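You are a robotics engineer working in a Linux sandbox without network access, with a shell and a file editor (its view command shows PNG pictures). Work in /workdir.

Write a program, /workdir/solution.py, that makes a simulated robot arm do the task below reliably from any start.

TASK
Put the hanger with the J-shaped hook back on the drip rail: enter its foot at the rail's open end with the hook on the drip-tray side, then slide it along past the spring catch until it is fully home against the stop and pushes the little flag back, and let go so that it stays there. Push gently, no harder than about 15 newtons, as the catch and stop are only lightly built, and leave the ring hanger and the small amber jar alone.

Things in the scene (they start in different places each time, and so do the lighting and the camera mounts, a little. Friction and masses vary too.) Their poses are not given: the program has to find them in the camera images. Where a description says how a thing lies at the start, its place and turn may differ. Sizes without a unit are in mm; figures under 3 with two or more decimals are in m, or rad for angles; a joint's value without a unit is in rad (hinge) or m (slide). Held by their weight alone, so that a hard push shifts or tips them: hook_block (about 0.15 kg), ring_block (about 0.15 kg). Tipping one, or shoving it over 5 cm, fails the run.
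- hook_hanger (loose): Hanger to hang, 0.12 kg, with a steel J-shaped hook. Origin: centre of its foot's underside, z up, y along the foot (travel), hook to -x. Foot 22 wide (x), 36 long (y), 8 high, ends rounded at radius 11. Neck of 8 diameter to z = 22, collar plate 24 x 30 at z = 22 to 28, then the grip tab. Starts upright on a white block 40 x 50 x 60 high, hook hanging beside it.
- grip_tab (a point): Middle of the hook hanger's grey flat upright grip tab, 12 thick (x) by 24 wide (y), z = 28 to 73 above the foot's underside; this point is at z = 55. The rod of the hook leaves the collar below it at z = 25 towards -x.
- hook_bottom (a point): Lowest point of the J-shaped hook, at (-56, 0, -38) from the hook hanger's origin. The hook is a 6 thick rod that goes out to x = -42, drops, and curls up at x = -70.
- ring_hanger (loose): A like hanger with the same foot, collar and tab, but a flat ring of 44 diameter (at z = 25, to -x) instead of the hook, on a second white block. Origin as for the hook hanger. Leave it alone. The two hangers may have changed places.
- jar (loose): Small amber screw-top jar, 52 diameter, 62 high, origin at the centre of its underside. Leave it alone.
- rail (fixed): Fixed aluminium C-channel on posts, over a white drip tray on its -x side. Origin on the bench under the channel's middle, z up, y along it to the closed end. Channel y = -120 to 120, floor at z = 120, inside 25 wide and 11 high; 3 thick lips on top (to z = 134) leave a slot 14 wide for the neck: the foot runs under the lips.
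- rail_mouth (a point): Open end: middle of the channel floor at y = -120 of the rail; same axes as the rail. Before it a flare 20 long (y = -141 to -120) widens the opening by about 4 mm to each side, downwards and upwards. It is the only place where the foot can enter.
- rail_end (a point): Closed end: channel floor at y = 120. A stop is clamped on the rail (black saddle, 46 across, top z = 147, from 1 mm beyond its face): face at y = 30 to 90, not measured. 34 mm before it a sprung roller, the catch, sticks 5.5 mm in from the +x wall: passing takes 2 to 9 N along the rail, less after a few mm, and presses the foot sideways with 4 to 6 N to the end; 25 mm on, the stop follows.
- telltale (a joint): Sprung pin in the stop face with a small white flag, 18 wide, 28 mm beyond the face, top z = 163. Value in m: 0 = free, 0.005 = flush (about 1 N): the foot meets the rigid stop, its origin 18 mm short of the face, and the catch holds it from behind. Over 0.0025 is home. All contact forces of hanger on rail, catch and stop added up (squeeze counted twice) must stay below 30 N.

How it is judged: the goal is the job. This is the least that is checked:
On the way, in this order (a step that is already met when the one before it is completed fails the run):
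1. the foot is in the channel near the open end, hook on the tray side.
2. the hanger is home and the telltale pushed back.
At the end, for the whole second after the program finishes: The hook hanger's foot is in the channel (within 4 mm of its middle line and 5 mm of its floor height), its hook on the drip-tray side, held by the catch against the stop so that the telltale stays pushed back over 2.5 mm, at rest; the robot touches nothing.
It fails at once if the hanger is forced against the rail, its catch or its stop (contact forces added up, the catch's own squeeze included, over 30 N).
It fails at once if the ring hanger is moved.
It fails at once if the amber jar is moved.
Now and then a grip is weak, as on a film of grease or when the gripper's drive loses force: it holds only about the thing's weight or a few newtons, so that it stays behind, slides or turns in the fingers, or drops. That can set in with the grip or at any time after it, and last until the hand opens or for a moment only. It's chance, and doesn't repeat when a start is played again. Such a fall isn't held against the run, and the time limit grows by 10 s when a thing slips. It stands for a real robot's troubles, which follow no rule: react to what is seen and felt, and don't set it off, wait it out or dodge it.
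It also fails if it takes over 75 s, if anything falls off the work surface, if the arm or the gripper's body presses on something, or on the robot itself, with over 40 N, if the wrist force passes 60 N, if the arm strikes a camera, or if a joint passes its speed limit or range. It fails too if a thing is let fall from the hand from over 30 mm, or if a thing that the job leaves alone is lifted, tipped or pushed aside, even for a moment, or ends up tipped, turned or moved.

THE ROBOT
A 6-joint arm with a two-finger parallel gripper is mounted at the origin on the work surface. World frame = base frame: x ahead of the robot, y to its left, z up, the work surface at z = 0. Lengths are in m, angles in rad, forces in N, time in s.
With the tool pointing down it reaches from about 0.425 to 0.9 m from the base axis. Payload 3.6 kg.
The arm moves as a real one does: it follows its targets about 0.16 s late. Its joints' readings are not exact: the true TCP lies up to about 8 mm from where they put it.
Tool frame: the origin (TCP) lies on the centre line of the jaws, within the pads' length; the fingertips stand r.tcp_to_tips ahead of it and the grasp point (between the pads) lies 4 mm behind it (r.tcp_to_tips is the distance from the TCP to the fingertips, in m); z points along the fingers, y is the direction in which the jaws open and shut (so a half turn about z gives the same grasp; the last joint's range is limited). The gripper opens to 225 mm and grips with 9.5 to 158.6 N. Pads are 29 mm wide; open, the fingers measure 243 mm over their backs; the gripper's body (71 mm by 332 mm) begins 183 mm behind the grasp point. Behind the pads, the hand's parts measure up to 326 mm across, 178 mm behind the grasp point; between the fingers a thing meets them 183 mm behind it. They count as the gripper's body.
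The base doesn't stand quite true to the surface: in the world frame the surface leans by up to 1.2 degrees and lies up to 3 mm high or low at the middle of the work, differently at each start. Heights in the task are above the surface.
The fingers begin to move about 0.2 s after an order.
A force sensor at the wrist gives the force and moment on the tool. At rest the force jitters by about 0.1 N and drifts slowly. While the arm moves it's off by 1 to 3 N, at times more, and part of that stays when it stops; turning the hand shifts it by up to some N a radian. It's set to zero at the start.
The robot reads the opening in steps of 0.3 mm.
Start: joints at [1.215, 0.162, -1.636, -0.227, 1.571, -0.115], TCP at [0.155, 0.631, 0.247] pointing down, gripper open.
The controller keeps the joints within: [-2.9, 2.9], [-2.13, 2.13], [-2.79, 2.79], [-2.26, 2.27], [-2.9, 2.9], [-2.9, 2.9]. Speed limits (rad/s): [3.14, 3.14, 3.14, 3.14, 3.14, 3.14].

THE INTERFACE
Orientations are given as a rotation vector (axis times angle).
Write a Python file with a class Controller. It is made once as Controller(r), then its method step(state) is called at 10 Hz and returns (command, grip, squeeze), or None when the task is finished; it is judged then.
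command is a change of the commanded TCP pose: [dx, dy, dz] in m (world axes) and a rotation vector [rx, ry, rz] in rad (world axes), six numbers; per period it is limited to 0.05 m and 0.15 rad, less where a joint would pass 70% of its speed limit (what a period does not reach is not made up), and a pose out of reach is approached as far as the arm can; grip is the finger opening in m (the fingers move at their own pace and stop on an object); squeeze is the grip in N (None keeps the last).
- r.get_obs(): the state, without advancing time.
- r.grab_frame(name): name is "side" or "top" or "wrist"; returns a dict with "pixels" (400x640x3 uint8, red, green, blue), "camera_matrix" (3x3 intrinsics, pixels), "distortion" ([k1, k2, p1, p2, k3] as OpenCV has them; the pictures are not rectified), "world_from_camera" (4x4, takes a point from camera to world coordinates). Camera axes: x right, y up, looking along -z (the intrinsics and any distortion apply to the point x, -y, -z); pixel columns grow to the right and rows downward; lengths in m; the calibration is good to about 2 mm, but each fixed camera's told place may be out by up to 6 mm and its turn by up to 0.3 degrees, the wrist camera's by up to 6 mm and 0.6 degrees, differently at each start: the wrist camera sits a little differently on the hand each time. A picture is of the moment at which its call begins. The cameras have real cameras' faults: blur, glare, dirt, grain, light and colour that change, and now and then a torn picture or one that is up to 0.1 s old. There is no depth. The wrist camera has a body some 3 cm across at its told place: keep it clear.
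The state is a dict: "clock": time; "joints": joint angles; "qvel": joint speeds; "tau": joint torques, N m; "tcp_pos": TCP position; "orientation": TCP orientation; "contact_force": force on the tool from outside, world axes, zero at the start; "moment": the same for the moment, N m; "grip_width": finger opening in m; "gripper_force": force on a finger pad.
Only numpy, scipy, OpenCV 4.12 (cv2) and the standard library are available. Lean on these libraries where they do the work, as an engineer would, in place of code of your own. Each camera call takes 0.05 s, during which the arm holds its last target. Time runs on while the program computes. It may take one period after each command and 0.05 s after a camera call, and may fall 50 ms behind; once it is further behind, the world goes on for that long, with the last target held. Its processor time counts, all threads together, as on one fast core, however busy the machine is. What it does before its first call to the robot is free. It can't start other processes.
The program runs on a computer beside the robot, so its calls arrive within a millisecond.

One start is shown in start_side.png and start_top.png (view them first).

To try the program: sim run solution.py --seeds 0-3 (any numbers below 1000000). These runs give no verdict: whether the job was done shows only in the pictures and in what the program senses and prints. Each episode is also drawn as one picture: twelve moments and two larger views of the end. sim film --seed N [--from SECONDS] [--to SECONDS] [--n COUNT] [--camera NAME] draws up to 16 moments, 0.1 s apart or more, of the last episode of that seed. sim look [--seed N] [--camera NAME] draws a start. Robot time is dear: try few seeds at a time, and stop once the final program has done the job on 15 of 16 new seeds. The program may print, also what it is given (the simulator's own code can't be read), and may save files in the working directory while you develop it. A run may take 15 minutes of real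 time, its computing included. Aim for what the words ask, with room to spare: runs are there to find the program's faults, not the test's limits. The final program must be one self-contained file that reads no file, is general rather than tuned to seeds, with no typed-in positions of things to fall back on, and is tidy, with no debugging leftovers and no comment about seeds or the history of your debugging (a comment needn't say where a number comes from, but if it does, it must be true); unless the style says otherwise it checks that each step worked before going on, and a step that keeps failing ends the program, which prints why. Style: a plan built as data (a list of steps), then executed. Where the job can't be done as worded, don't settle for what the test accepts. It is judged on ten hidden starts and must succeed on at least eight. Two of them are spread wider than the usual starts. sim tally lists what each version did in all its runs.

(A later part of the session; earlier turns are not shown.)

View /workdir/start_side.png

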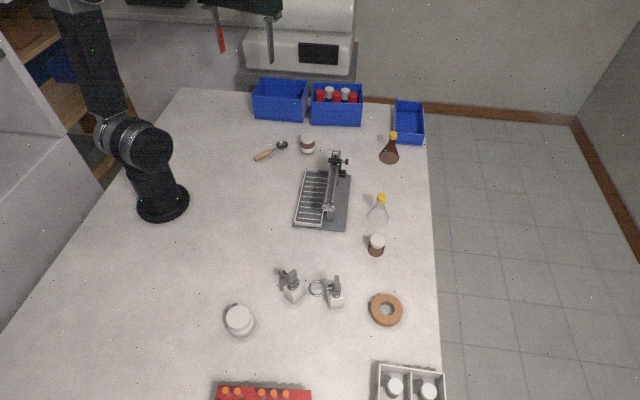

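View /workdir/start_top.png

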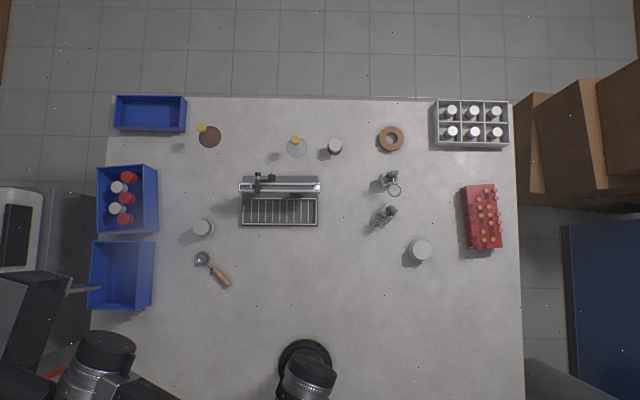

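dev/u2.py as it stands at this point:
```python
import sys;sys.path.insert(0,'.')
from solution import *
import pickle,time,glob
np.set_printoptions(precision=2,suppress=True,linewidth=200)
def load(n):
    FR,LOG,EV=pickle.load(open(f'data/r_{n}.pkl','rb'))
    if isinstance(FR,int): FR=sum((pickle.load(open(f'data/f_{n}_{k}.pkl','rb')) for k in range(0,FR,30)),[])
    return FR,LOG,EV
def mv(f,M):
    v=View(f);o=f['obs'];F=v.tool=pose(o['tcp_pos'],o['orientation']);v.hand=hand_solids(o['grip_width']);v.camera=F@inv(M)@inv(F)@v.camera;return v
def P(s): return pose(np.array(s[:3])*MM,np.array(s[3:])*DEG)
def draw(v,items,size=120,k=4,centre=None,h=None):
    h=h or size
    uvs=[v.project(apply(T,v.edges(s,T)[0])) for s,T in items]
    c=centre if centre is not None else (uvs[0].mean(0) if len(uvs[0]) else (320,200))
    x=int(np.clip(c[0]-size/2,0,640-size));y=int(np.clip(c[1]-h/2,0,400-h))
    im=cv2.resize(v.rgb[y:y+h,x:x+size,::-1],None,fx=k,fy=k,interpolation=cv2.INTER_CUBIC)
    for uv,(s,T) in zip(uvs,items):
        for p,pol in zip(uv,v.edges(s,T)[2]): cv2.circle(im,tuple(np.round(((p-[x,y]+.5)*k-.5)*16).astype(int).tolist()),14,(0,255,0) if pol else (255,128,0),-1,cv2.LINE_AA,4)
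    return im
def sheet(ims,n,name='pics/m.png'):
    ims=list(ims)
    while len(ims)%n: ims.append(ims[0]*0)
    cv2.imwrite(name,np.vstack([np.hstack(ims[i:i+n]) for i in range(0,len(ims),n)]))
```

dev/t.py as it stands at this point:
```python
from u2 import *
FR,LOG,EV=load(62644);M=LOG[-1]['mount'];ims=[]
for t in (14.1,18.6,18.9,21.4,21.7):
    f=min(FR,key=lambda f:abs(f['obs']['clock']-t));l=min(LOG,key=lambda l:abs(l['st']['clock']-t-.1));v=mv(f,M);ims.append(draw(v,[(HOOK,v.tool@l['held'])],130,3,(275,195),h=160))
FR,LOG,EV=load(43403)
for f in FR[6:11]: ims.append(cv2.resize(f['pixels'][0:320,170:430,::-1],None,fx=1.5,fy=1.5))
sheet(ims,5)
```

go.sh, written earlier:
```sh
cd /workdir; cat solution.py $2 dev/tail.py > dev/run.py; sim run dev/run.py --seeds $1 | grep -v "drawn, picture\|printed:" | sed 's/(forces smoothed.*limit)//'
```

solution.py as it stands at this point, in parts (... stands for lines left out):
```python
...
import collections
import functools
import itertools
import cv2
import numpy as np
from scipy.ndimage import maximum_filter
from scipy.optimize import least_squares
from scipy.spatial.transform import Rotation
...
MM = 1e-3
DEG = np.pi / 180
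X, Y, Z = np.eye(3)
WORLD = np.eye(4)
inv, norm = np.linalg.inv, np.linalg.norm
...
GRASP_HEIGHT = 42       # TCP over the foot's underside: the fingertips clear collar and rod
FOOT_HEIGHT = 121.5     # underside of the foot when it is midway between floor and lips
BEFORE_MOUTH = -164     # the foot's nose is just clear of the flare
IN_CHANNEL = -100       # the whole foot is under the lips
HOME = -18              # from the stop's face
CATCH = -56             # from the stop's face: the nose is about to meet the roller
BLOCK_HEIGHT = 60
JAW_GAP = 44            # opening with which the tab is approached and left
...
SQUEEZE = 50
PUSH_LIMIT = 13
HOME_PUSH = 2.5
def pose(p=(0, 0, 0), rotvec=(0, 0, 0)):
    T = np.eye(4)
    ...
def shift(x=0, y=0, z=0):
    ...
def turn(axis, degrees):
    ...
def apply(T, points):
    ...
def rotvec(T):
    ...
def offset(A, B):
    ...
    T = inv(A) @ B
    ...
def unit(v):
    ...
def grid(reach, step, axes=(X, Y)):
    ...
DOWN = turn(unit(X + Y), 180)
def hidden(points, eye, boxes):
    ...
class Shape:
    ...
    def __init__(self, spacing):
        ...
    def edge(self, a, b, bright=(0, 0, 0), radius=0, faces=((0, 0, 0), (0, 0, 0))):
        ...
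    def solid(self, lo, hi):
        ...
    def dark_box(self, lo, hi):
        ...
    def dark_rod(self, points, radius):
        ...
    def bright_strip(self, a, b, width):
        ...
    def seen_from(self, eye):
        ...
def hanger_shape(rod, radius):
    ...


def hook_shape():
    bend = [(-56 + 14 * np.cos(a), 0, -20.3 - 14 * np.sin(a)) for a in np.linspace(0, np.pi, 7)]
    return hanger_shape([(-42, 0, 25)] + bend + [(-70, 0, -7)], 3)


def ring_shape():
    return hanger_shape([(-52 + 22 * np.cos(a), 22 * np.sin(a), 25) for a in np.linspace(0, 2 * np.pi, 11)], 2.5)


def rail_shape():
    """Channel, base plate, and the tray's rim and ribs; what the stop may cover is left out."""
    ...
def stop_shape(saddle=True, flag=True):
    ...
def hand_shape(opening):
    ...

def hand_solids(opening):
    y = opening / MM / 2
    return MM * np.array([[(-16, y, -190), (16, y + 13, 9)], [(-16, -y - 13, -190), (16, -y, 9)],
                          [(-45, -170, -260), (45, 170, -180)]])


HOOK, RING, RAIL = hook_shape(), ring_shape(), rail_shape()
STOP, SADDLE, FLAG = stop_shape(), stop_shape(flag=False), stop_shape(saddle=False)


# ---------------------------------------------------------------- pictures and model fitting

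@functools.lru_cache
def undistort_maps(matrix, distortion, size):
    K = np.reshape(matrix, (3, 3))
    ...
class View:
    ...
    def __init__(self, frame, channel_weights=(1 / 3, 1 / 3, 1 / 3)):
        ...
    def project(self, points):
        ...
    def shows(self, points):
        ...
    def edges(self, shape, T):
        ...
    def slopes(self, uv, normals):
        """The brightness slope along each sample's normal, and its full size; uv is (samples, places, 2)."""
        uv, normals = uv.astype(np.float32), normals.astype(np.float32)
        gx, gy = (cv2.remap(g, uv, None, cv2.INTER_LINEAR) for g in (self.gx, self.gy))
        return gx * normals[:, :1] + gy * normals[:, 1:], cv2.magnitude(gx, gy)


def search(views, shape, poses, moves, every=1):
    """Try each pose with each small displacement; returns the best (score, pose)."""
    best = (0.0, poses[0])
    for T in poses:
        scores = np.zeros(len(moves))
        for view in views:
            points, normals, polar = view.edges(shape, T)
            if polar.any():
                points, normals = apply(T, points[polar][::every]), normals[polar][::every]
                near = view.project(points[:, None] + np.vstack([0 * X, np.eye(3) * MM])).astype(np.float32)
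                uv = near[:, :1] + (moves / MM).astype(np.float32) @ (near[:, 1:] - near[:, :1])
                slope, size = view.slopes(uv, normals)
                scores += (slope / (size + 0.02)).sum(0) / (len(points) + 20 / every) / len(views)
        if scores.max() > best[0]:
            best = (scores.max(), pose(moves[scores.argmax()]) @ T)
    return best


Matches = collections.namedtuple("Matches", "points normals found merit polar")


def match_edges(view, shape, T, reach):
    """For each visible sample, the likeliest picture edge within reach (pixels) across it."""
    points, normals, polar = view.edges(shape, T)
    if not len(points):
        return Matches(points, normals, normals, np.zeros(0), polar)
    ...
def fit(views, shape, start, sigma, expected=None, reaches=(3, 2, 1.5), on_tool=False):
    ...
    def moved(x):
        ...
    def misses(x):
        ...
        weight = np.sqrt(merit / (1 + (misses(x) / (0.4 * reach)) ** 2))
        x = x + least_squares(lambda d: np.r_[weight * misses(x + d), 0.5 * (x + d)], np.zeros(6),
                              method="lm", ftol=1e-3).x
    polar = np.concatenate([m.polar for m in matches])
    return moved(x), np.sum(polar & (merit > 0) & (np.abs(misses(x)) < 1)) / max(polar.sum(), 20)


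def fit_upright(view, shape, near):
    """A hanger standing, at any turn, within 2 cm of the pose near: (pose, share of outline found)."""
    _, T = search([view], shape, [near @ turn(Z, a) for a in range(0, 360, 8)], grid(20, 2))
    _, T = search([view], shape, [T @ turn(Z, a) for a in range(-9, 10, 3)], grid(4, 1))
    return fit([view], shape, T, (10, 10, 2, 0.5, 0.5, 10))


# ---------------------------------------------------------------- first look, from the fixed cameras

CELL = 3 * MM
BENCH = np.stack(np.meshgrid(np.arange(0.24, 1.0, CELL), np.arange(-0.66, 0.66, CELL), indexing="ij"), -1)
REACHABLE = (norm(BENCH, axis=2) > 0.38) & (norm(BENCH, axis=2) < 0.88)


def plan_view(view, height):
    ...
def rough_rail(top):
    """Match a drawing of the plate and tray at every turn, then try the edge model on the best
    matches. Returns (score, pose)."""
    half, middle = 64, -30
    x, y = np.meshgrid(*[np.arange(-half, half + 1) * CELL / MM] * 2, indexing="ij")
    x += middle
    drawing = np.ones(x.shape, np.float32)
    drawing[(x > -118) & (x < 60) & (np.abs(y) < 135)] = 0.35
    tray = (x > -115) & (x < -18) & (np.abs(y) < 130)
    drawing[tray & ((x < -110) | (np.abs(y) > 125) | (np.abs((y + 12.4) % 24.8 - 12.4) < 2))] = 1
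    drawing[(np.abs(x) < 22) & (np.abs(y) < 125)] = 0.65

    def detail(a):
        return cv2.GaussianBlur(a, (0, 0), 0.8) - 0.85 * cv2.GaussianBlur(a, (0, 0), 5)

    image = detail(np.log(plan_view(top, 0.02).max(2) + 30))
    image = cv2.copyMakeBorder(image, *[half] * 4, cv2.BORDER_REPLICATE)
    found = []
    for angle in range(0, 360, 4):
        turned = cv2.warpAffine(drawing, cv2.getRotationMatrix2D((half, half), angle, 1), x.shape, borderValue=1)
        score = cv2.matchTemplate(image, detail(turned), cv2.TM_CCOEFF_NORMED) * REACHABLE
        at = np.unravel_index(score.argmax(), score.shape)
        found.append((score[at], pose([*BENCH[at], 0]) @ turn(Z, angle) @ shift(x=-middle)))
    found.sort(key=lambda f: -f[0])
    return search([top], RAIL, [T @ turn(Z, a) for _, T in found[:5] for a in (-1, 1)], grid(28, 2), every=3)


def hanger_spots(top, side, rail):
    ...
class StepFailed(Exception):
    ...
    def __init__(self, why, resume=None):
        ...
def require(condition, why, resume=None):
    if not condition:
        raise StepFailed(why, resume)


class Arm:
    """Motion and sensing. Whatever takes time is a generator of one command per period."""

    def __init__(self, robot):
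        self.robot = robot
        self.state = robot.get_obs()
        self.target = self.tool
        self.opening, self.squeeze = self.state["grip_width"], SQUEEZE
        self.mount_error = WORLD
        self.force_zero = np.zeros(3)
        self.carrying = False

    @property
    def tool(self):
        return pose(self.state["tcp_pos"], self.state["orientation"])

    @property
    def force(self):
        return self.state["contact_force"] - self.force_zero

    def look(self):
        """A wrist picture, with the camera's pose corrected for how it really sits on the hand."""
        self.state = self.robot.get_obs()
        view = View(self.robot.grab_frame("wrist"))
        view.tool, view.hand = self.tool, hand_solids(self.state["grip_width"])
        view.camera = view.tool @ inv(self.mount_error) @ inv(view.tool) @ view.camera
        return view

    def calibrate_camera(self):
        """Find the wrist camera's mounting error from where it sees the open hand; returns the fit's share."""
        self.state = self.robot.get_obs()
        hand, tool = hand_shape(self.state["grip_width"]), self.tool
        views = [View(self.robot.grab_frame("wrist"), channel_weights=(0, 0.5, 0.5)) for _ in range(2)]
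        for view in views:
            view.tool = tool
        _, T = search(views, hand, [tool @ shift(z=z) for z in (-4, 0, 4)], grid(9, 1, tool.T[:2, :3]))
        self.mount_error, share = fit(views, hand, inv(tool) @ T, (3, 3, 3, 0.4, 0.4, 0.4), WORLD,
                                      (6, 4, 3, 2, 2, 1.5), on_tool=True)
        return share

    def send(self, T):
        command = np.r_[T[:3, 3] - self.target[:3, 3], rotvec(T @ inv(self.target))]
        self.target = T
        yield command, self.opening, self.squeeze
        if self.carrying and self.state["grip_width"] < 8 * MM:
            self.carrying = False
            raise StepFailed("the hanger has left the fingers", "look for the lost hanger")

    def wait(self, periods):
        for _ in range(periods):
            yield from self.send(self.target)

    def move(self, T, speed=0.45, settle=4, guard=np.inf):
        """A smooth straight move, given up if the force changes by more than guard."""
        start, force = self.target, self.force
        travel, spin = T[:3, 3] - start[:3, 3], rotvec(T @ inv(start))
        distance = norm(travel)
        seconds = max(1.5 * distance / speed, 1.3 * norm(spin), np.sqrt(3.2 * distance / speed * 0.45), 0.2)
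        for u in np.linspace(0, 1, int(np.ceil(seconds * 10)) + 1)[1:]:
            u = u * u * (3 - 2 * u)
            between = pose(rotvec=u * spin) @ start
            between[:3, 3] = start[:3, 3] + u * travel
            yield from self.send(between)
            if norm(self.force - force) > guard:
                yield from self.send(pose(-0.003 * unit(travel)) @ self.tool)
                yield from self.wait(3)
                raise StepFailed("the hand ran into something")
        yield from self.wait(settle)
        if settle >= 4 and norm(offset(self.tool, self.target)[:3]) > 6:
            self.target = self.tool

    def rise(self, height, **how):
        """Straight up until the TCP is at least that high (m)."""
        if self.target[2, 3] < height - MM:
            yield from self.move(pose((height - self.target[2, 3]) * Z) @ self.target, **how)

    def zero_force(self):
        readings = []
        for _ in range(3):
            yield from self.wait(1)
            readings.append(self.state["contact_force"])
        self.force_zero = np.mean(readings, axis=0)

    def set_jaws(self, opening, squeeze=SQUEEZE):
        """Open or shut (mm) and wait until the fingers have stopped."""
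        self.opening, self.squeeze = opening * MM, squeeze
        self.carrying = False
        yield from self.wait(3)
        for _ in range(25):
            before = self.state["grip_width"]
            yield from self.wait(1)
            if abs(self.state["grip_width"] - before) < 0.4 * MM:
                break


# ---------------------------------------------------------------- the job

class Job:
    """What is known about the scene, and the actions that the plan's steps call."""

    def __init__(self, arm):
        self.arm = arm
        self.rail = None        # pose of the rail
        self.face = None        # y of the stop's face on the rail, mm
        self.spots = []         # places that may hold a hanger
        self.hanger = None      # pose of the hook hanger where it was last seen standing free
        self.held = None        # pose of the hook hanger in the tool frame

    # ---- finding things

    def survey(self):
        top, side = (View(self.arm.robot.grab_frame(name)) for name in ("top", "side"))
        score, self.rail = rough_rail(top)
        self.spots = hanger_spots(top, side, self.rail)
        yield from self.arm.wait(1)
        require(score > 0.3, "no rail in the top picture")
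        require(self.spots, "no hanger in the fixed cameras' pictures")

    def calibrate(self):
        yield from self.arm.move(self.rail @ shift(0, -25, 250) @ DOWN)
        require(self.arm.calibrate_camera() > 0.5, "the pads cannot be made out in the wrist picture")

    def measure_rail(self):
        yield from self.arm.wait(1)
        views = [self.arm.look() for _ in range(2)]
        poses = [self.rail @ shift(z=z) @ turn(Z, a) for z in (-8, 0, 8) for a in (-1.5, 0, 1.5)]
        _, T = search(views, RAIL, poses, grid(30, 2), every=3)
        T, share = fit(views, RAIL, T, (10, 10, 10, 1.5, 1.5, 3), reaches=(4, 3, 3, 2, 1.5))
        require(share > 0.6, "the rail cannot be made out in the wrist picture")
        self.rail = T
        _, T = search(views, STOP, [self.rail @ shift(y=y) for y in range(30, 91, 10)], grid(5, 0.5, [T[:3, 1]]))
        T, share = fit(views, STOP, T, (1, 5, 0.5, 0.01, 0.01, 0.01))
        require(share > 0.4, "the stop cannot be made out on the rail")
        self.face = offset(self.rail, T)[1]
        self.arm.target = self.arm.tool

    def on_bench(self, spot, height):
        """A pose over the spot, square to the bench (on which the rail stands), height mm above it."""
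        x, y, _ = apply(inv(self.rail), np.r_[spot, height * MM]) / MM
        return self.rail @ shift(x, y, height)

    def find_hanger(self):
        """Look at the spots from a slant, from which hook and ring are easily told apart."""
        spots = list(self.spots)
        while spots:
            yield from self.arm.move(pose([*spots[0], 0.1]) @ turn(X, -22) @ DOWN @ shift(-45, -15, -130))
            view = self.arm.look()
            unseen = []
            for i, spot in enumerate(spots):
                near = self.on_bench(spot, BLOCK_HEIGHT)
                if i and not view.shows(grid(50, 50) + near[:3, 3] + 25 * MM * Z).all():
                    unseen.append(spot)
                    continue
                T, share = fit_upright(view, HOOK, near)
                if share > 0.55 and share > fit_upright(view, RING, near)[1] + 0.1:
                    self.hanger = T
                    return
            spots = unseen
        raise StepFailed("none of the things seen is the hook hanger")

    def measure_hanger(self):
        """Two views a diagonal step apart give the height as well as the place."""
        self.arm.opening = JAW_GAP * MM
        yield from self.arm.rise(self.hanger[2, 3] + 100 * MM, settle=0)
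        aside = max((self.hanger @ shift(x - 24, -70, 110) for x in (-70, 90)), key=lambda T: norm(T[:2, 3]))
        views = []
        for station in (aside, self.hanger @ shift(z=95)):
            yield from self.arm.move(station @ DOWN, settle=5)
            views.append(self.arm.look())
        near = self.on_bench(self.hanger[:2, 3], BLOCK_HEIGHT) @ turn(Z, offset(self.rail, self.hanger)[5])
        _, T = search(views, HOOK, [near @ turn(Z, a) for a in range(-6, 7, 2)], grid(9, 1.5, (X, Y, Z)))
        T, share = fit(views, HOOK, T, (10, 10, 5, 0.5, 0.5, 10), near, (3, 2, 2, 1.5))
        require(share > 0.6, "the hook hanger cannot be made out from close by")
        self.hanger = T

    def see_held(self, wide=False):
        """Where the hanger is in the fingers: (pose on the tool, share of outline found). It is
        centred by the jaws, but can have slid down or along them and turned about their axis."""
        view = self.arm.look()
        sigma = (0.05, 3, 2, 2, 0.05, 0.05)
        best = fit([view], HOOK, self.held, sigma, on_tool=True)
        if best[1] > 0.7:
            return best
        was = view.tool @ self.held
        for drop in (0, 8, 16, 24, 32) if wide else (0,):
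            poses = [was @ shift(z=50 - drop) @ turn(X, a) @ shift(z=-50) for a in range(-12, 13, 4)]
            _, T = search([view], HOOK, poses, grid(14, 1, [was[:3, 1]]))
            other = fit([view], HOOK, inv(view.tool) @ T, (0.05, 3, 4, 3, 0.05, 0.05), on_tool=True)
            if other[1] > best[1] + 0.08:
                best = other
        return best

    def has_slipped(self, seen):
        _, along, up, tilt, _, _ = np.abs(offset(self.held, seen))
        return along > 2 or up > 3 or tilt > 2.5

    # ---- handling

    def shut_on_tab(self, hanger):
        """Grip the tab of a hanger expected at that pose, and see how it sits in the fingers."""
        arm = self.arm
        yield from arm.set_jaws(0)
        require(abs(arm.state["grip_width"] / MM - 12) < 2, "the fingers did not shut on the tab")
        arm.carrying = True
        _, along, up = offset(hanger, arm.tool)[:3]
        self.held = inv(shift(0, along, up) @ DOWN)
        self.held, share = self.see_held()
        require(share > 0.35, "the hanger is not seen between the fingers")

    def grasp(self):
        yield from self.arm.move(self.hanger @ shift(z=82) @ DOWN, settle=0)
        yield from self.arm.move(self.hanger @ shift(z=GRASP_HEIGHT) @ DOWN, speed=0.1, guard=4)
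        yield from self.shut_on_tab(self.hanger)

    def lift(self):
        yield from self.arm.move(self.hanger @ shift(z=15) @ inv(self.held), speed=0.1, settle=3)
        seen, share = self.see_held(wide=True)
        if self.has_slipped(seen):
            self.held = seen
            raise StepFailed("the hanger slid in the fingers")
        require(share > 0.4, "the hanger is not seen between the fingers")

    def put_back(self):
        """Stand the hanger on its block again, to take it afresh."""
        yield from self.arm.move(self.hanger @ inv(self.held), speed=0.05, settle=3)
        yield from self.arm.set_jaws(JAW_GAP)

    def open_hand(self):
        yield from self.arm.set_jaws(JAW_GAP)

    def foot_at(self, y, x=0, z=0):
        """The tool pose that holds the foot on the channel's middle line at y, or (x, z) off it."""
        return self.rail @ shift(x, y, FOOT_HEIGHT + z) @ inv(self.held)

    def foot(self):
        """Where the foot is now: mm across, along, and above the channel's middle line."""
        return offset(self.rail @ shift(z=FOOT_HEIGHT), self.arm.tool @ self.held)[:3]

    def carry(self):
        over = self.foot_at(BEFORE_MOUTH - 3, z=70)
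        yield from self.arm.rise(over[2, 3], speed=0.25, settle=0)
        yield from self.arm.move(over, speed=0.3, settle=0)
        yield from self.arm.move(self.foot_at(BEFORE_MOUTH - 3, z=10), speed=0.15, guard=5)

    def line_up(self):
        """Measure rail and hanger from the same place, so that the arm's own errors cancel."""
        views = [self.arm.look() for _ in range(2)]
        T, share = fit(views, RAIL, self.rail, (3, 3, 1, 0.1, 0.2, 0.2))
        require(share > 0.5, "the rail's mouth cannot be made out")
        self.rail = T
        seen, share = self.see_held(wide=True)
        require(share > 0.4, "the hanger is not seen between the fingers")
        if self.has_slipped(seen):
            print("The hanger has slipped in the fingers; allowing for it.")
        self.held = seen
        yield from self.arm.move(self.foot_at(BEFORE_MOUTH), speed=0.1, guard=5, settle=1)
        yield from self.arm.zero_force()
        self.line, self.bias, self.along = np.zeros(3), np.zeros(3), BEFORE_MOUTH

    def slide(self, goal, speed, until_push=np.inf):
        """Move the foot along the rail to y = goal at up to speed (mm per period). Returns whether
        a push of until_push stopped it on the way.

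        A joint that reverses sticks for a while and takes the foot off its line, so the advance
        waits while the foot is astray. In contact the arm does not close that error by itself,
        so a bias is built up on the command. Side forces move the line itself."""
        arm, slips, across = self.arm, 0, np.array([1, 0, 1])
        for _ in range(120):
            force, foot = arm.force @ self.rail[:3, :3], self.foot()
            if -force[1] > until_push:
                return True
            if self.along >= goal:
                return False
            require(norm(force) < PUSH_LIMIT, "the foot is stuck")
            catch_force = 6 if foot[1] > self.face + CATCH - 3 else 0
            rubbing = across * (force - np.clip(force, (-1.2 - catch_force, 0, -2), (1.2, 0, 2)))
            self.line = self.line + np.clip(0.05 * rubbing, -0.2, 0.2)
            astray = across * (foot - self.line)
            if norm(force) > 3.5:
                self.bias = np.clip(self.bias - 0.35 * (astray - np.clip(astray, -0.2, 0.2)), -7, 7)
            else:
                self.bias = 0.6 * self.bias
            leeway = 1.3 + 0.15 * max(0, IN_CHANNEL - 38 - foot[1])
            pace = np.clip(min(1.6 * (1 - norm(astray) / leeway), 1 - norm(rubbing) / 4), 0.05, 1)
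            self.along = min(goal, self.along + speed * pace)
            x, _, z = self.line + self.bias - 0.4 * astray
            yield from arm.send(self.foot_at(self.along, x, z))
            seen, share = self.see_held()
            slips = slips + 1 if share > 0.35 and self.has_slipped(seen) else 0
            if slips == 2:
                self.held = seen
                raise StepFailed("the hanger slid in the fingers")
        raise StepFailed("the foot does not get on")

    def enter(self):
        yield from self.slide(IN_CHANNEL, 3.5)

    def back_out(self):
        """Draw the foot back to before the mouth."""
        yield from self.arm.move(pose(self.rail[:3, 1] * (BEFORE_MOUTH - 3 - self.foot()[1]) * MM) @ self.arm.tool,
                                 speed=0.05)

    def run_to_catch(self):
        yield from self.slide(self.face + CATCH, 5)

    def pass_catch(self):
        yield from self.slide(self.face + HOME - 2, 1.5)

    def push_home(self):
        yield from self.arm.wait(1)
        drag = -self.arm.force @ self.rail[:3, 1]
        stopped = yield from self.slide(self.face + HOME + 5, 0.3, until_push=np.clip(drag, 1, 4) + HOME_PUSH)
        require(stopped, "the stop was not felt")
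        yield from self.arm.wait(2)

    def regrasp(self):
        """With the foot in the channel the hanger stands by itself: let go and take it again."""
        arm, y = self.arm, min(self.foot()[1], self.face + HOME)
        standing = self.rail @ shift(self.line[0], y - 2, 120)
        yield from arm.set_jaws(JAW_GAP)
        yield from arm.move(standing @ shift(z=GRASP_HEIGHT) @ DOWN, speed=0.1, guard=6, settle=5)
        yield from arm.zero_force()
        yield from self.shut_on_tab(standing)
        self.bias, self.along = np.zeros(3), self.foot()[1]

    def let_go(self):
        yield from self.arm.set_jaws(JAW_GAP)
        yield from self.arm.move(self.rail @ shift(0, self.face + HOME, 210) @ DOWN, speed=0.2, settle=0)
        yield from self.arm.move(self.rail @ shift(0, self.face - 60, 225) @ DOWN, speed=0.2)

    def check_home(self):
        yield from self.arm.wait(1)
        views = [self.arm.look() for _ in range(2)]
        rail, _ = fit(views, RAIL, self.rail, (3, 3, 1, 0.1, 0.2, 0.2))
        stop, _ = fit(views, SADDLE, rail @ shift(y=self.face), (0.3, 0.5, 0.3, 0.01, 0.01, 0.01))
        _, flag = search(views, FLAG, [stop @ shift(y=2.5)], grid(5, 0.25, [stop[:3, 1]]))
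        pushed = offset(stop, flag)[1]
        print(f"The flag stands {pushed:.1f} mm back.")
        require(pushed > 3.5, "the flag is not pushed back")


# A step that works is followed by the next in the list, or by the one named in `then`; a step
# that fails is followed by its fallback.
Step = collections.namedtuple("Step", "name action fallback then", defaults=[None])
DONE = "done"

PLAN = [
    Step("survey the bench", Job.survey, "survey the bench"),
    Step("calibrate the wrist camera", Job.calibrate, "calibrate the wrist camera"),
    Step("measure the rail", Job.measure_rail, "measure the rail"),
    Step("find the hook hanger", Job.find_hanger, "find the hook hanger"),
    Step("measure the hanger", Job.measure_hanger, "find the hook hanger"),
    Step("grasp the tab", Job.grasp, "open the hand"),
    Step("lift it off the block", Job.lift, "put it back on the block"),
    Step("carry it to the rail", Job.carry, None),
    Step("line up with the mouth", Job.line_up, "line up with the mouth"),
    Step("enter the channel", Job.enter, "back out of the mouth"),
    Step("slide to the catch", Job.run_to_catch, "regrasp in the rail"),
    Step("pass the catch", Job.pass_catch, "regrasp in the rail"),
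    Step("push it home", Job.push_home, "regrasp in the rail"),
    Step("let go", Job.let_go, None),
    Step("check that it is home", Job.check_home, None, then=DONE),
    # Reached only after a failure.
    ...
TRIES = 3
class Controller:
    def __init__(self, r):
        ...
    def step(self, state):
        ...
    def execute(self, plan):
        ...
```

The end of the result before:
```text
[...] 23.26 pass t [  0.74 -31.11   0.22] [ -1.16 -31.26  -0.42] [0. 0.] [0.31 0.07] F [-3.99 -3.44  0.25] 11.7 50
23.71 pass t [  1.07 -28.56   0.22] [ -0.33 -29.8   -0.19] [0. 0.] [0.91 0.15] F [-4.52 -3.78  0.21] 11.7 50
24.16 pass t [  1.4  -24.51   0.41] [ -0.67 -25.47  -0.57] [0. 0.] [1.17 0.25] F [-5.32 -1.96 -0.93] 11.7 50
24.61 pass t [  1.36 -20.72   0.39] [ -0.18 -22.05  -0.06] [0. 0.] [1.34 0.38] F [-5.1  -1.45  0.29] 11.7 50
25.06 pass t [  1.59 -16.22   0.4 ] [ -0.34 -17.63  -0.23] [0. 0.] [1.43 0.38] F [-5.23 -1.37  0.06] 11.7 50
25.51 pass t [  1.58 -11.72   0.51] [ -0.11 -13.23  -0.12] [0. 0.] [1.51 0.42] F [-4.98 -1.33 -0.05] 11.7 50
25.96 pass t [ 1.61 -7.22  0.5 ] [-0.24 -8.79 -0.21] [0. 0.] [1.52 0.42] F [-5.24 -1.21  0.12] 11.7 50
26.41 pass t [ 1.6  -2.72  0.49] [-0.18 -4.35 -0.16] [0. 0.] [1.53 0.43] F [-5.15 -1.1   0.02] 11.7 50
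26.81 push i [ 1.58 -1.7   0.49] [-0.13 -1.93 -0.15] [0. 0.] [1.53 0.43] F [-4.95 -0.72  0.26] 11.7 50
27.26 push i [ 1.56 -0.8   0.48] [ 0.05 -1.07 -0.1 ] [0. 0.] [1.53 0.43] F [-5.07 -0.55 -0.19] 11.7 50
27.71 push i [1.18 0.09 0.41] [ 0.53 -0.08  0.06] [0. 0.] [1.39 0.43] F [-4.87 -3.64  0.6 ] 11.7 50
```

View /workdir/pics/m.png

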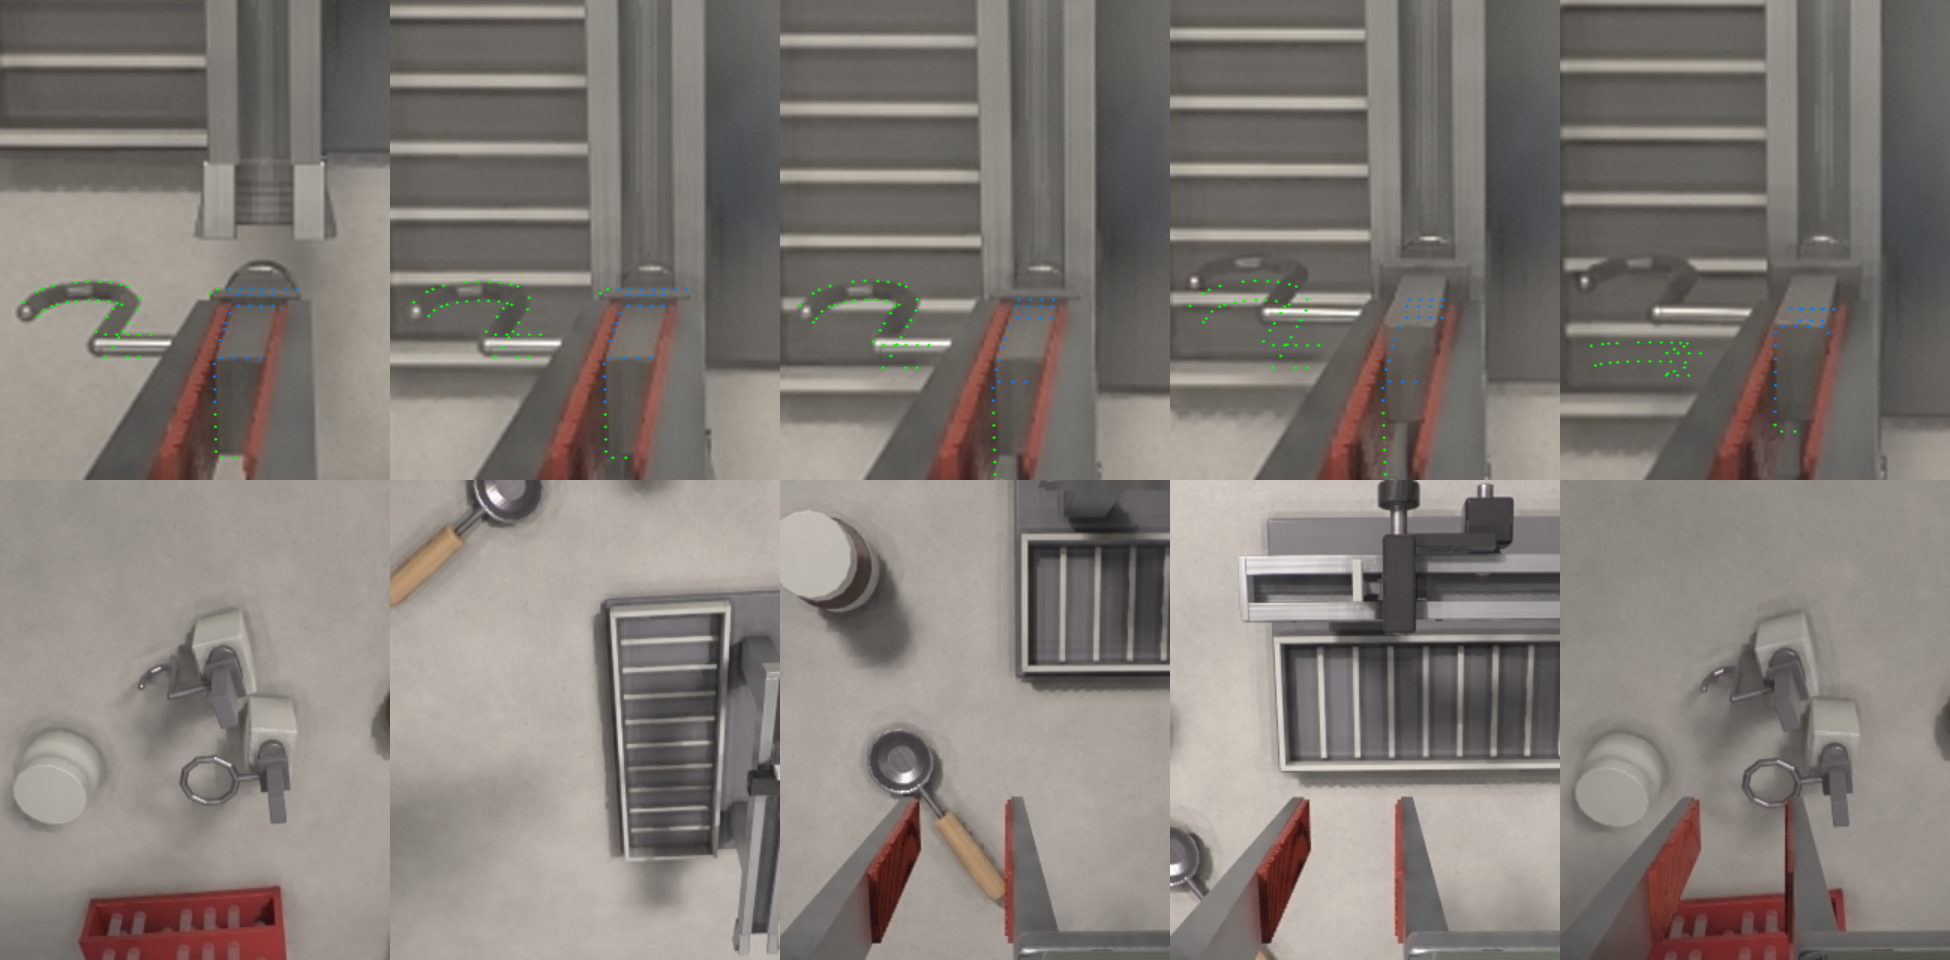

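```bash
cd /workdir; cat > dev/only.py <<'E'
def _g(self):
    self.arm.state=self.arm.robot.get_obs()
    for sp in self.spots[:2]:
        yield from self.arm.move(pose([*sp, 0.1]) @ turn(X, -22) @ DOWN @ shift(-45, -15, -130));self.arm.look()
    FR[-1]['spots']=self.spots
PLAN=PLAN[:3]+[Step("find the hook hanger",_g,None,DONE)]
E
mkdir -p data/old; cp data/[rf]_* data/old/; bash dev/go.sh 5-16 dev/only.py | grep -v peaks | cut -c1-90 | paste - - -
```

```text
seed 5: ran (8.33 s, 0.53 s of it while the program computed)	    The hanger is home.	    ID 43216 | max|F| None | survey@0.0 calibr@0.6 measur@3.1 find t@3.3
seed 6: ran (7.47 s, 0.37 s of it while the program computed)	    The hanger is home.	    ID 90284 | max|F| None | survey@0.0 calibr@0.5 measur@2.9 find t@3.2
seed 7: ran (7.24 s, 0.34 s of it while the program computed)	    The hanger is home.	    ID 89699 | max|F| None | survey@0.0 calibr@0.5 measur@2.8 find t@3.1
seed 8: ran (8.11 s, 0.41 s of it while the program computed)	    The hanger is home.	    ID 03519 | max|F| None | survey@0.0 calibr@0.5 measur@3.0 find t@3.3
seed 9: ran (7.84 s, 0.54 s of it while the program computed)	    The hanger is home.	    ID 99152 | max|F| None | survey@0.0 calibr@0.6 measur@3.4 find t@3.7
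seed 10: ran (9.72 s, 0.42 s of it while the program computed)	    The hanger is home.	    ID 03690 | max|F| None | survey@0.0 calibr@0.5 measur@3.5 find t@3.8
seed 11: ran (7.69 s, 0.39 s of it while the program computed)	    The hanger is home.	    ID 57880 | max|F| None | survey@0.0 calibr@0.5 measur@3.1 find t@3.4
seed 12: ran (8.57 s, 0.57 s of it while the program computed)	    The hanger is home.	    ID 67555 | max|F| None | survey@0.0 calibr@0.7 measur@2.8 find t@3.0
seed 13: ran (7.8 s, 0.5 s of it while the program computed)	    The hanger is home.	    ID 03033 | max|F| None | survey@0.0 calibr@0.6 measur@3.2 find t@3.5
seed 14: ran (7.68 s, 0.48 s of it while the program computed)	    The hanger is home.	    ID 78484 | max|F| None | survey@0.0 calibr@0.6 measur@3.5 find t@3.7
seed 15: ran (8.08 s, 0.48 s of it while the program computed)	    The hanger is home.	    ID 41415 | max|F| None | survey@0.0 calibr@0.6 measur@3.5 find t@3.7
seed 16: ran (7.01 s, 0.41 s of it while the program computed)	    The hanger is home.	    ID 63954 | max|F| None | survey@0.0 calibr@0.6 measur@2.8 find t@3.0
12 run
```

```bash
cd /workdir; python3 - <<'E'
s=open('solution.py').read()
def rep(a,b):
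    global s
    assert s.count(a)>=1,a
    s=s.replace(a,b)
i=s.index('def search(');j=s.index('Matches = ')
s=s[:i]+'''def search(views, shape, poses, moves, every=1):
    """Try each pose with the small displacements; returns (score, moved pose) for each, best first.
    A sample scores where the picture has an edge running its way, and loses where one crosses it."""
    found = []
    for T in poses:
        scores = np.zeros(len(moves))
        for view in views:
            points, normals, polar = (a[::every] for a in view.edges(shape, T))
            if len(points):
                near = view.project(apply(T, points)[:, None] + np.vstack([0 * X, np.eye(3) * MM]))
                near = near.astype(np.float32)
                uv = near[:, :1] + (moves / MM).astype(np.float32) @ (near[:, 1:] - near[:, :1])
                slope, size = view.slopes(uv, normals)
                agreement = (2 * slope * slope - size * size) / ((size + 1e-6) * (size + 0.02))
                agreement[polar[:, None] & (slope < 0) & (agreement > 0)] = 0
                scores += np.where(polar, 1, 0.6) @ agreement / (len(points) + 20 / every) / len(views)
        found.append((scores.max(), pose(moves[scores.argmax()]) @ T))
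    return sorted(found, key=lambda f: -f[0])


'''+s[j:]
import re
s=re.sub(r'(_, \w+ = search\(.*\))\n',r'\1[0]\n',s)
rep("grid(28, 2), every=3)\n","grid(28, 2), every=3)[0]\n")
i=s.index('def fit_upright');j=s.index('# ---------------------------------------------------------------- first look')
s=s[:i]+'''def score(views, shape, T):
    return search(views, shape, [T], np.zeros((1, 3)))[0][0]


def fit_upright(view, shape, near):
    """A hanger standing, at any turn, within about 2 cm of the pose near: (score, pose)."""
    found = []
    for _, T in search([view], shape, [near @ turn(Z, a) for a in range(0, 360, 6)], grid(24, 2), every=2)[:4]:
        _, T = search([view], shape, [T @ turn(Z, a) for a in (-3, 0, 3)], grid(4, 1))[0]
        T, _ = fit([view], shape, T, (10, 10, 3, 0.5, 0.5, 10))
        found.append((score([view], shape, T), T))
    return max(found, key=lambda f: f[0])


'''+s[j:]
open('solution.py','w').write(s)
E
cat > dev/t_find.py <<'E'
from u2 import *
ims=[]
for n in '81978 62644 43403 72354 43216 90284 89699 03519 99152 03690 57880 67555 03033 78484 41415 63954'.split():
    FR,LOG,EV=load(n);j=Job(None);j.rail=[l for l in LOG if l['face']][0]['rail'];M=LOG[-1]['mount']
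    sc,rr=rough_rail(View(FR[0]));spots=hanger_spots(View(FR[0]),View(FR[1]),rr);print(n,'rail %.2f'%sc,offset(j.rail,rr),[e.split()[-1] for e in EV[:3]])
    best=(0,)
    for f in [f for f in FR if f['tag'].startswith('find')][:2]:
        v=mv(f,M);out=[];t=time.time()
        for i,sp in enumerate(spots):
            near=j.on_bench(sp,60)
            if not v.shows(grid(50,50)+near[:3,3]+25*MM*Z).all(): continue
            a,T=fit_upright(v,HOOK,near);b=fit_upright(v,RING,near)[0] if a>.2 else 0
            out.append('%d:%.2f/%.2f'%(i,a,b))
            if a>best[0] and a>b: best=(a,v,T)
        print('   ',*out,'%.1fs'%(time.time()-t))
    ims.append(draw(best[1],[(HOOK,best[2])],110,3) if best[0] else ims[0]*0)
sheet(ims,4)
E
OMP_NUM_THREADS=1 python3 dev/t_find.py
```

View /workdir/pics/m.png

```text
81978 rail 0.66 [ 3.71  3.38  2.74 -0.34 -1.23 -0.95] ['0.98', '0.99', '0.75']
    0:0.23/0.45 1:0.23/0.45 3:0.11/0.00 0.9s
    0:0.19/0.00 2:0.46/0.19 11:0.13/0.00 0.6s
62644 rail 0.70 [14.47 -3.71  4.57 -0.54 -0.69 -1.28] ['0.89', '0.99', '0.70']
    0:0.46/0.21 1:0.19/0.00 5:0.11/0.00 7:0.12/0.00 1.0s
43403 rail 0.72 [  6.26 -11.63   7.34  -0.26   0.52   0.02] ['0.98', '0.97', '0.71']
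    0:0.21/0.17 1:0.21/0.35 5:0.09/0.00 7:0.21/0.19 12:0.11/0.00 13:0.07/0.00 1.9s
    2:0.20/0.00 0.2s
72354 rail 0.72 [ 1.06 -7.36  0.52  0.44 -0.63 -1.12] ['0.90', '0.98', '0.55']
    0:0.43/0.19 3:0.06/0.00 13:0.11/0.00 1.0s
43216 rail 0.70 [ 6.64 -4.1   1.97 -1.14 -0.6  -0.12] ['0.98', '1.00', '0.70']
    0:0.33/0.12 5:0.12/0.00 0.7s
    0:0.45/0.17 1:0.28/0.45 5:0.08/0.00 6:0.12/0.00 11:0.11/0.00 13:0.07/0.00 1.5s
90284 rail 0.67 [ 4.5  -7.03 -0.26 -0.25 -1.12  0.98] ['0.98', '0.98', '0.50']
    0:0.25/0.44 1:0.47/0.20 2:0.25/0.44 4:0.09/0.00 1.2s
    1:0.40/0.15 3:0.07/0.00 4:0.14/0.00 0.6s
89699 rail 0.69 [ 7.16 -6.16 -0.8  -0.59 -0.21  0.04] ['0.98', '0.96', '0.83']
    0:0.18/0.00 1:0.49/0.22 3:0.13/0.00 7:0.12/0.00 0.8s
    1:0.38/0.17 3:0.11/0.00 11:0.09/0.00 0.6s
03519 rail 0.68 [  6.98 -11.47   4.    -0.07  -0.61  -1.37] ['0.92', '0.94', '0.62']
    0:0.37/0.17 2:0.08/0.00 5:0.07/0.00 7:0.13/0.00 0.8s
    0:0.43/0.20 1:0.28/0.43 2:0.09/0.00 4:0.07/0.00 5:0.09/0.00 7:0.12/0.00 12:0.05/0.00 1.4s
99152 rail 0.68 [12.36 -7.42  5.54  0.14 -1.1  -1.03] ['0.99', '1.00', '0.61']
    0:0.18/0.00 1:0.38/0.14 7:0.10/0.00 11:0.12/0.00 0.8s
    1:0.29/0.16 7:0.14/0.00 0.5s
03690 rail 0.68 [ 6.05 -6.96  2.66 -0.18 -1.11 -1.47] ['0.97', '0.96', '0.74']
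    0:0.21/0.43 8:0.10/0.00 11:0.11/0.00 0.6s
    1:0.12/0.00 6:0.12/0.00 0.3s
57880 rail 0.67 [-1.06 -8.4   7.8   0.38  0.37 -1.33] ['0.92', '0.98', '0.86']
    0:0.28/0.49 1:0.45/0.19 4:0.13/0.00 7:0.13/0.00 10:0.10/0.00 11:0.12/0.00 13:0.08/0.00 1.4s
    0:0.26/0.49 1:0.43/0.18 4:0.08/0.00 7:0.12/0.00 10:0.12/0.00 13:0.08/0.00 1.3s
67555 rail 0.75 [10.42 -0.15  7.4   0.72  0.17 -0.33] ['0.96', '0.97', '0.71']
    0:0.35/0.13 3:0.11/0.00 10:0.09/0.00 11:0.12/0.00 12:0.14/0.00 0.9s
    1:0.30/0.48 4:0.12/0.00 0.5s
03033 rail 0.63 [12.97 -3.52  4.57  0.08 -1.24 -1.23] ['0.97', '1.00', '0.63']
    0:0.38/0.19 4:0.11/0.00 5:0.06/0.00 7:0.11/0.00 0.8s
    1:0.19/0.00 0.1s
78484 rail 0.68 [ 2.42 -2.43  5.95  0.57 -0.05  0.23] ['0.95', '0.99', '0.59']
    0:0.50/0.21 1:0.24/0.49 2:0.16/0.00 7:0.12/0.00 1.0s
    0:0.45/0.22 1:0.23/0.44 2:0.12/0.00 7:0.10/0.00 8:0.11/0.00 1.2s
41415 rail 0.67 [ 5.45 -2.63  6.46 -0.76 -0.59  0.22] ['0.95', '0.98', '0.86']
    0:0.28/0.43 10:0.05/0.00 0.5s
    1:0.47/0.23 10:0.04/0.00 11:0.05/0.00 13:0.07/0.00 0.8s
63954 rail 0.74 [ 2.97 -9.4   2.55  0.8  -0.16 -0.48] ['0.93', '0.99', '0.51']
    0:0.17/0.00 1:0.44/0.22 2:0.20/0.24 4:0.14/0.00 8:0.07/0.00 1.1s
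    1:0.42/0.22 2:0.19/0.00 4:0.13/0.00 8:0.10/0.00 0.8s
```

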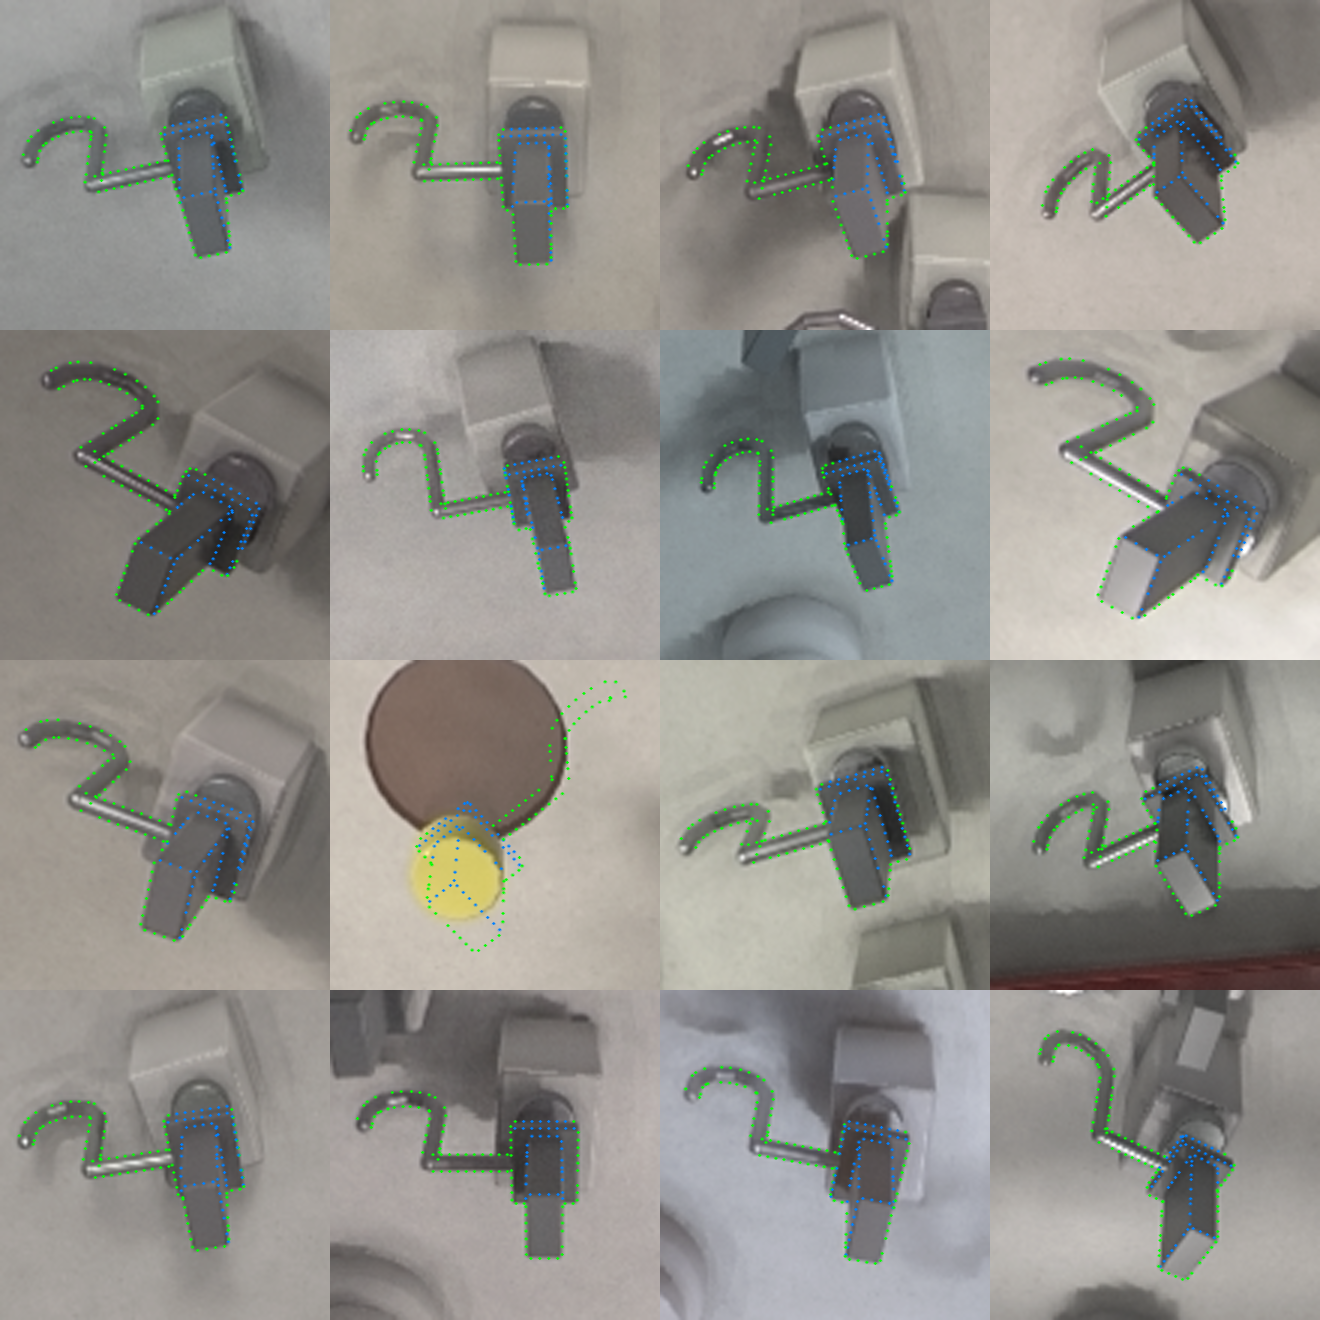

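```bash
cd /workdir; python3 - <<'E'
s=open('solution.py').read()
def rep(a,b):
    global s
    assert s.count(a)>=1,a
    s=s.replace(a,b)
rep("(agreement > 0)] = 0","(agreement > 0)] *= 0.5")
rep('''def ring_shape''','''def hook_in_rail_shape():
    """Without the level parts of the rod, which the tray's ribs would mimic."""
    s = hook_shape()
    s.rows = s.rows[(s.rows[:, 9] == 0) | (np.abs(s.rows[:, 3]) < 0.5)]
    return s


def ring_shape''')
rep("HOOK, RING, RAIL = hook_shape(), ring_shape(), rail_shape()","HOOK, HOOK_IN_RAIL, RING, RAIL = hook_shape(), hook_in_rail_shape(), ring_shape(), rail_shape()")
open('solution.py','w').write(s)
E
OMP_NUM_THREADS=1 python3 dev/t_find.py | grep -v rail &
cat > dev/t.py <<'E'
from u2 import *
out=[]
for n in '81978 62644 43403 72354 43216 90284 89699 03519 99152 03690 57880 67555 03033 78484 41415 63954'.split():
    FR,LOG,EV=load(n);R=[l for l in LOG if l['face']][0];M=LOG[-1]['mount'];vs=[mv(f,M) for f in FR if f['tag']=='measure the rail']
    ys=np.arange(25,96,.5);sc=np.array([score(vs,STOP,R['rail']@shift(y=y)) for y in ys]);b=ys[sc.argmax()]
    fl=search(vs,FLAG,[R['rail']@shift(y=R['face']+2.5)],grid(5,.25,[R['rail'][:3,1]]))[0]
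    out.append('stop %.1f %.1f %.2f %.2f flag %.2f %.2f'%(R['face'],b,sc.max(),sc[abs(ys-b)>4].max(),offset(R['rail'],fl[1])[1]-R['face'],fl[0]))
for n in '81978 62644 72354'.split():
    FR,LOG,EV=load(n);M=LOG[-1]['mount'];H=[l for l in LOG if l['tag'][:5]=='enter'][0]['held'];R=LOG[-1]['rail'];o=[]
    for f in [f for f in FR if f['tag'][:4] in('slid','pass','push','regr','chec')][::1 if n=='62644' else 3]:
        v=mv(f,M);was=v.tool@H
        if f['tag'][:4]=='chec':
            ys=np.arange(-100,70,1.);sc=np.array([score([v],HOOK_IN_RAIL,R@shift(-1,y,120)) for y in ys]);b=ys[sc.argmax()];o.append('\nLOC %.1f %.1f %.2f %.2f'%(LOG[-1]['face']-18,b,sc.max(),sc[abs(ys-b)>4].max()));continue
        s0=search([v],HOOK_IN_RAIL,[was],grid(1,.5,[was[:3,1]]))[0][0]
        s1,T=search([v],HOOK_IN_RAIL,[was@shift(y=y)@turn(X,a) for a in (0,-3,-6) for y in (-12,)],grid(9,1,[was[:3,1]]))[0]
        o.append('%.2f/%.2f'%(s0,s1))
    out.append(' '.join(o))
time.sleep(25);print('\n'.join(out))
E
OMP_NUM_THREADS=1 python3 dev/t.py; wait
```

```text
stop 47.4 47.5 0.36 0.14 flag -0.00 0.45
stop 63.9 64.0 0.39 0.11 flag 0.00 0.46
stop 34.0 34.0 0.39 0.10 flag 0.25 0.46
stop 65.7 66.0 0.33 0.06 flag -1.00 0.41
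stop 32.7 33.0 0.34 0.15 flag 0.00 0.45
stop 89.2 89.0 0.34 0.00 flag -0.25 0.25
stop 46.3 46.5 0.45 0.12 flag -0.50 0.43
stop 80.6 81.5 0.40 0.13 flag -0.25 0.41
stop 71.2 71.0 0.33 0.12 flag 0.50 0.42
stop 59.3 59.0 0.36 0.07 flag -0.25 0.44
stop 37.9 38.0 0.51 0.13 flag -0.50 0.47
stop 49.8 49.5 0.43 0.12 flag -1.00 0.46
stop 32.8 33.0 0.32 0.19 flag 0.00 0.42
stop 67.3 67.5 0.36 0.11 flag -1.00 0.48
stop 62.7 62.5 0.47 0.14 flag -0.50 0.46
stop 66.6 66.5 0.39 0.09 flag -1.00 0.47
0.24/0.14 0.23/0.13 0.23/0.14 0.25/0.13 0.24/0.16 0.22/0.12 0.24/0.14 0.28/0.12 0.24/0.13 0.23/0.13 0.22/0.15 0.26/0.15 0.25/0.14 0.24/0.12 0.24/0.12 0.22/0.15 0.22/0.17 0.24/0.17 
LOC 29.4 31.0 0.19 0.15
0.24/0.15 0.24/0.17 0.19/0.14 0.23/0.14 0.23/0.14 0.19/0.13 -0.01/0.03 -0.02/0.04 -0.03/0.05
0.27/0.16 0.33/0.15 0.26/0.14 0.35/0.17 0.32/0.18 0.33/0.16 0.34/0.19 0.28/0.17 0.33/0.18 0.35/0.17 0.35/0.19 0.33/0.15 0.30/0.17 0.30/0.19 0.33/0.17 0.28/0.12 0.26/0.14 0.23/0.11 0.22/0.08
    0:0.25/0.47 1:0.25/0.47 3:0.13/0.00 0.8s
    0:0.20/0.00 2:0.46/0.21 11:0.14/0.00 0.6s
    0:0.47/0.23 1:0.19/0.00 5:0.11/0.00 7:0.13/0.00 0.8s
    0:0.25/0.22 1:0.24/0.39 5:0.10/0.00 7:0.19/0.00 12:0.12/0.00 13:0.07/0.00 1.3s
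    2:0.22/0.18 0.3s
    0:0.43/0.21 3:0.07/0.00 13:0.14/0.00 0.6s
    0:0.34/0.13 5:0.13/0.00 0.5s
    0:0.46/0.18 1:0.30/0.46 5:0.10/0.00 6:0.13/0.00 11:0.12/0.00 13:0.08/0.00 1.3s
    0:0.25/0.46 1:0.47/0.21 2:0.26/0.46 4:0.13/0.00 1.2s
    1:0.40/0.17 3:0.08/0.00 4:0.15/0.00 0.6s
    0:0.20/0.34 1:0.49/0.22 3:0.15/0.00 7:0.15/0.00 1.0s
    1:0.39/0.18 3:0.12/0.00 11:0.08/0.00 0.6s
    0:0.39/0.18 2:0.09/0.00 5:0.06/0.00 7:0.14/0.00 0.8s
    0:0.45/0.21 1:0.28/0.47 2:0.14/0.00 4:0.09/0.00 5:0.09/0.00 7:0.12/0.00 12:0.08/0.00 1.5s
    0:0.20/0.36 1:0.39/0.16 7:0.10/0.00 11:0.13/0.00 1.0s
    1:0.30/0.18 7:0.15/0.00 0.5s
    0:0.22/0.45 8:0.10/0.00 11:0.11/0.00 0.7s
    1:0.12/0.00 6:0.12/0.00 0.3s
    0:0.29/0.51 1:0.45/0.21 4:0.15/0.00 7:0.14/0.00 10:0.12/0.00 11:0.14/0.00 13:0.09/0.00 1.5s
    0:0.27/0.51 1:0.43/0.20 4:0.10/0.00 7:0.13/0.00 10:0.14/0.00 13:0.09/0.00 1.3s
    0:0.39/0.18 3:0.11/0.00 10:0.11/0.00 11:0.14/0.00 12:0.18/0.00 1.0s
    1:0.32/0.51 4:0.14/0.00 0.5s
    0:0.39/0.20 4:0.13/0.00 5:0.09/0.00 7:0.11/0.00 0.9s
    1:0.21/0.38 0.3s
    0:0.50/0.22 1:0.25/0.50 2:0.18/0.00 7:0.12/0.00 1.0s
    0:0.45/0.24 1:0.24/0.46 2:0.12/0.00 7:0.11/0.00 8:0.12/0.00 1.2s
    0:0.28/0.46 10:0.05/0.00 0.7s
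    1:0.48/0.24 10:0.04/0.00 11:0.07/0.00 13:0.08/0.00 1.2s
    0:0.22/0.40 1:0.46/0.23 2:0.21/0.28 4:0.16/0.00 8:0.07/0.00 2.0s
    1:0.44/0.23 2:0.19/0.00 4:0.14/0.00 8:0.10/0.00 0.9s
```

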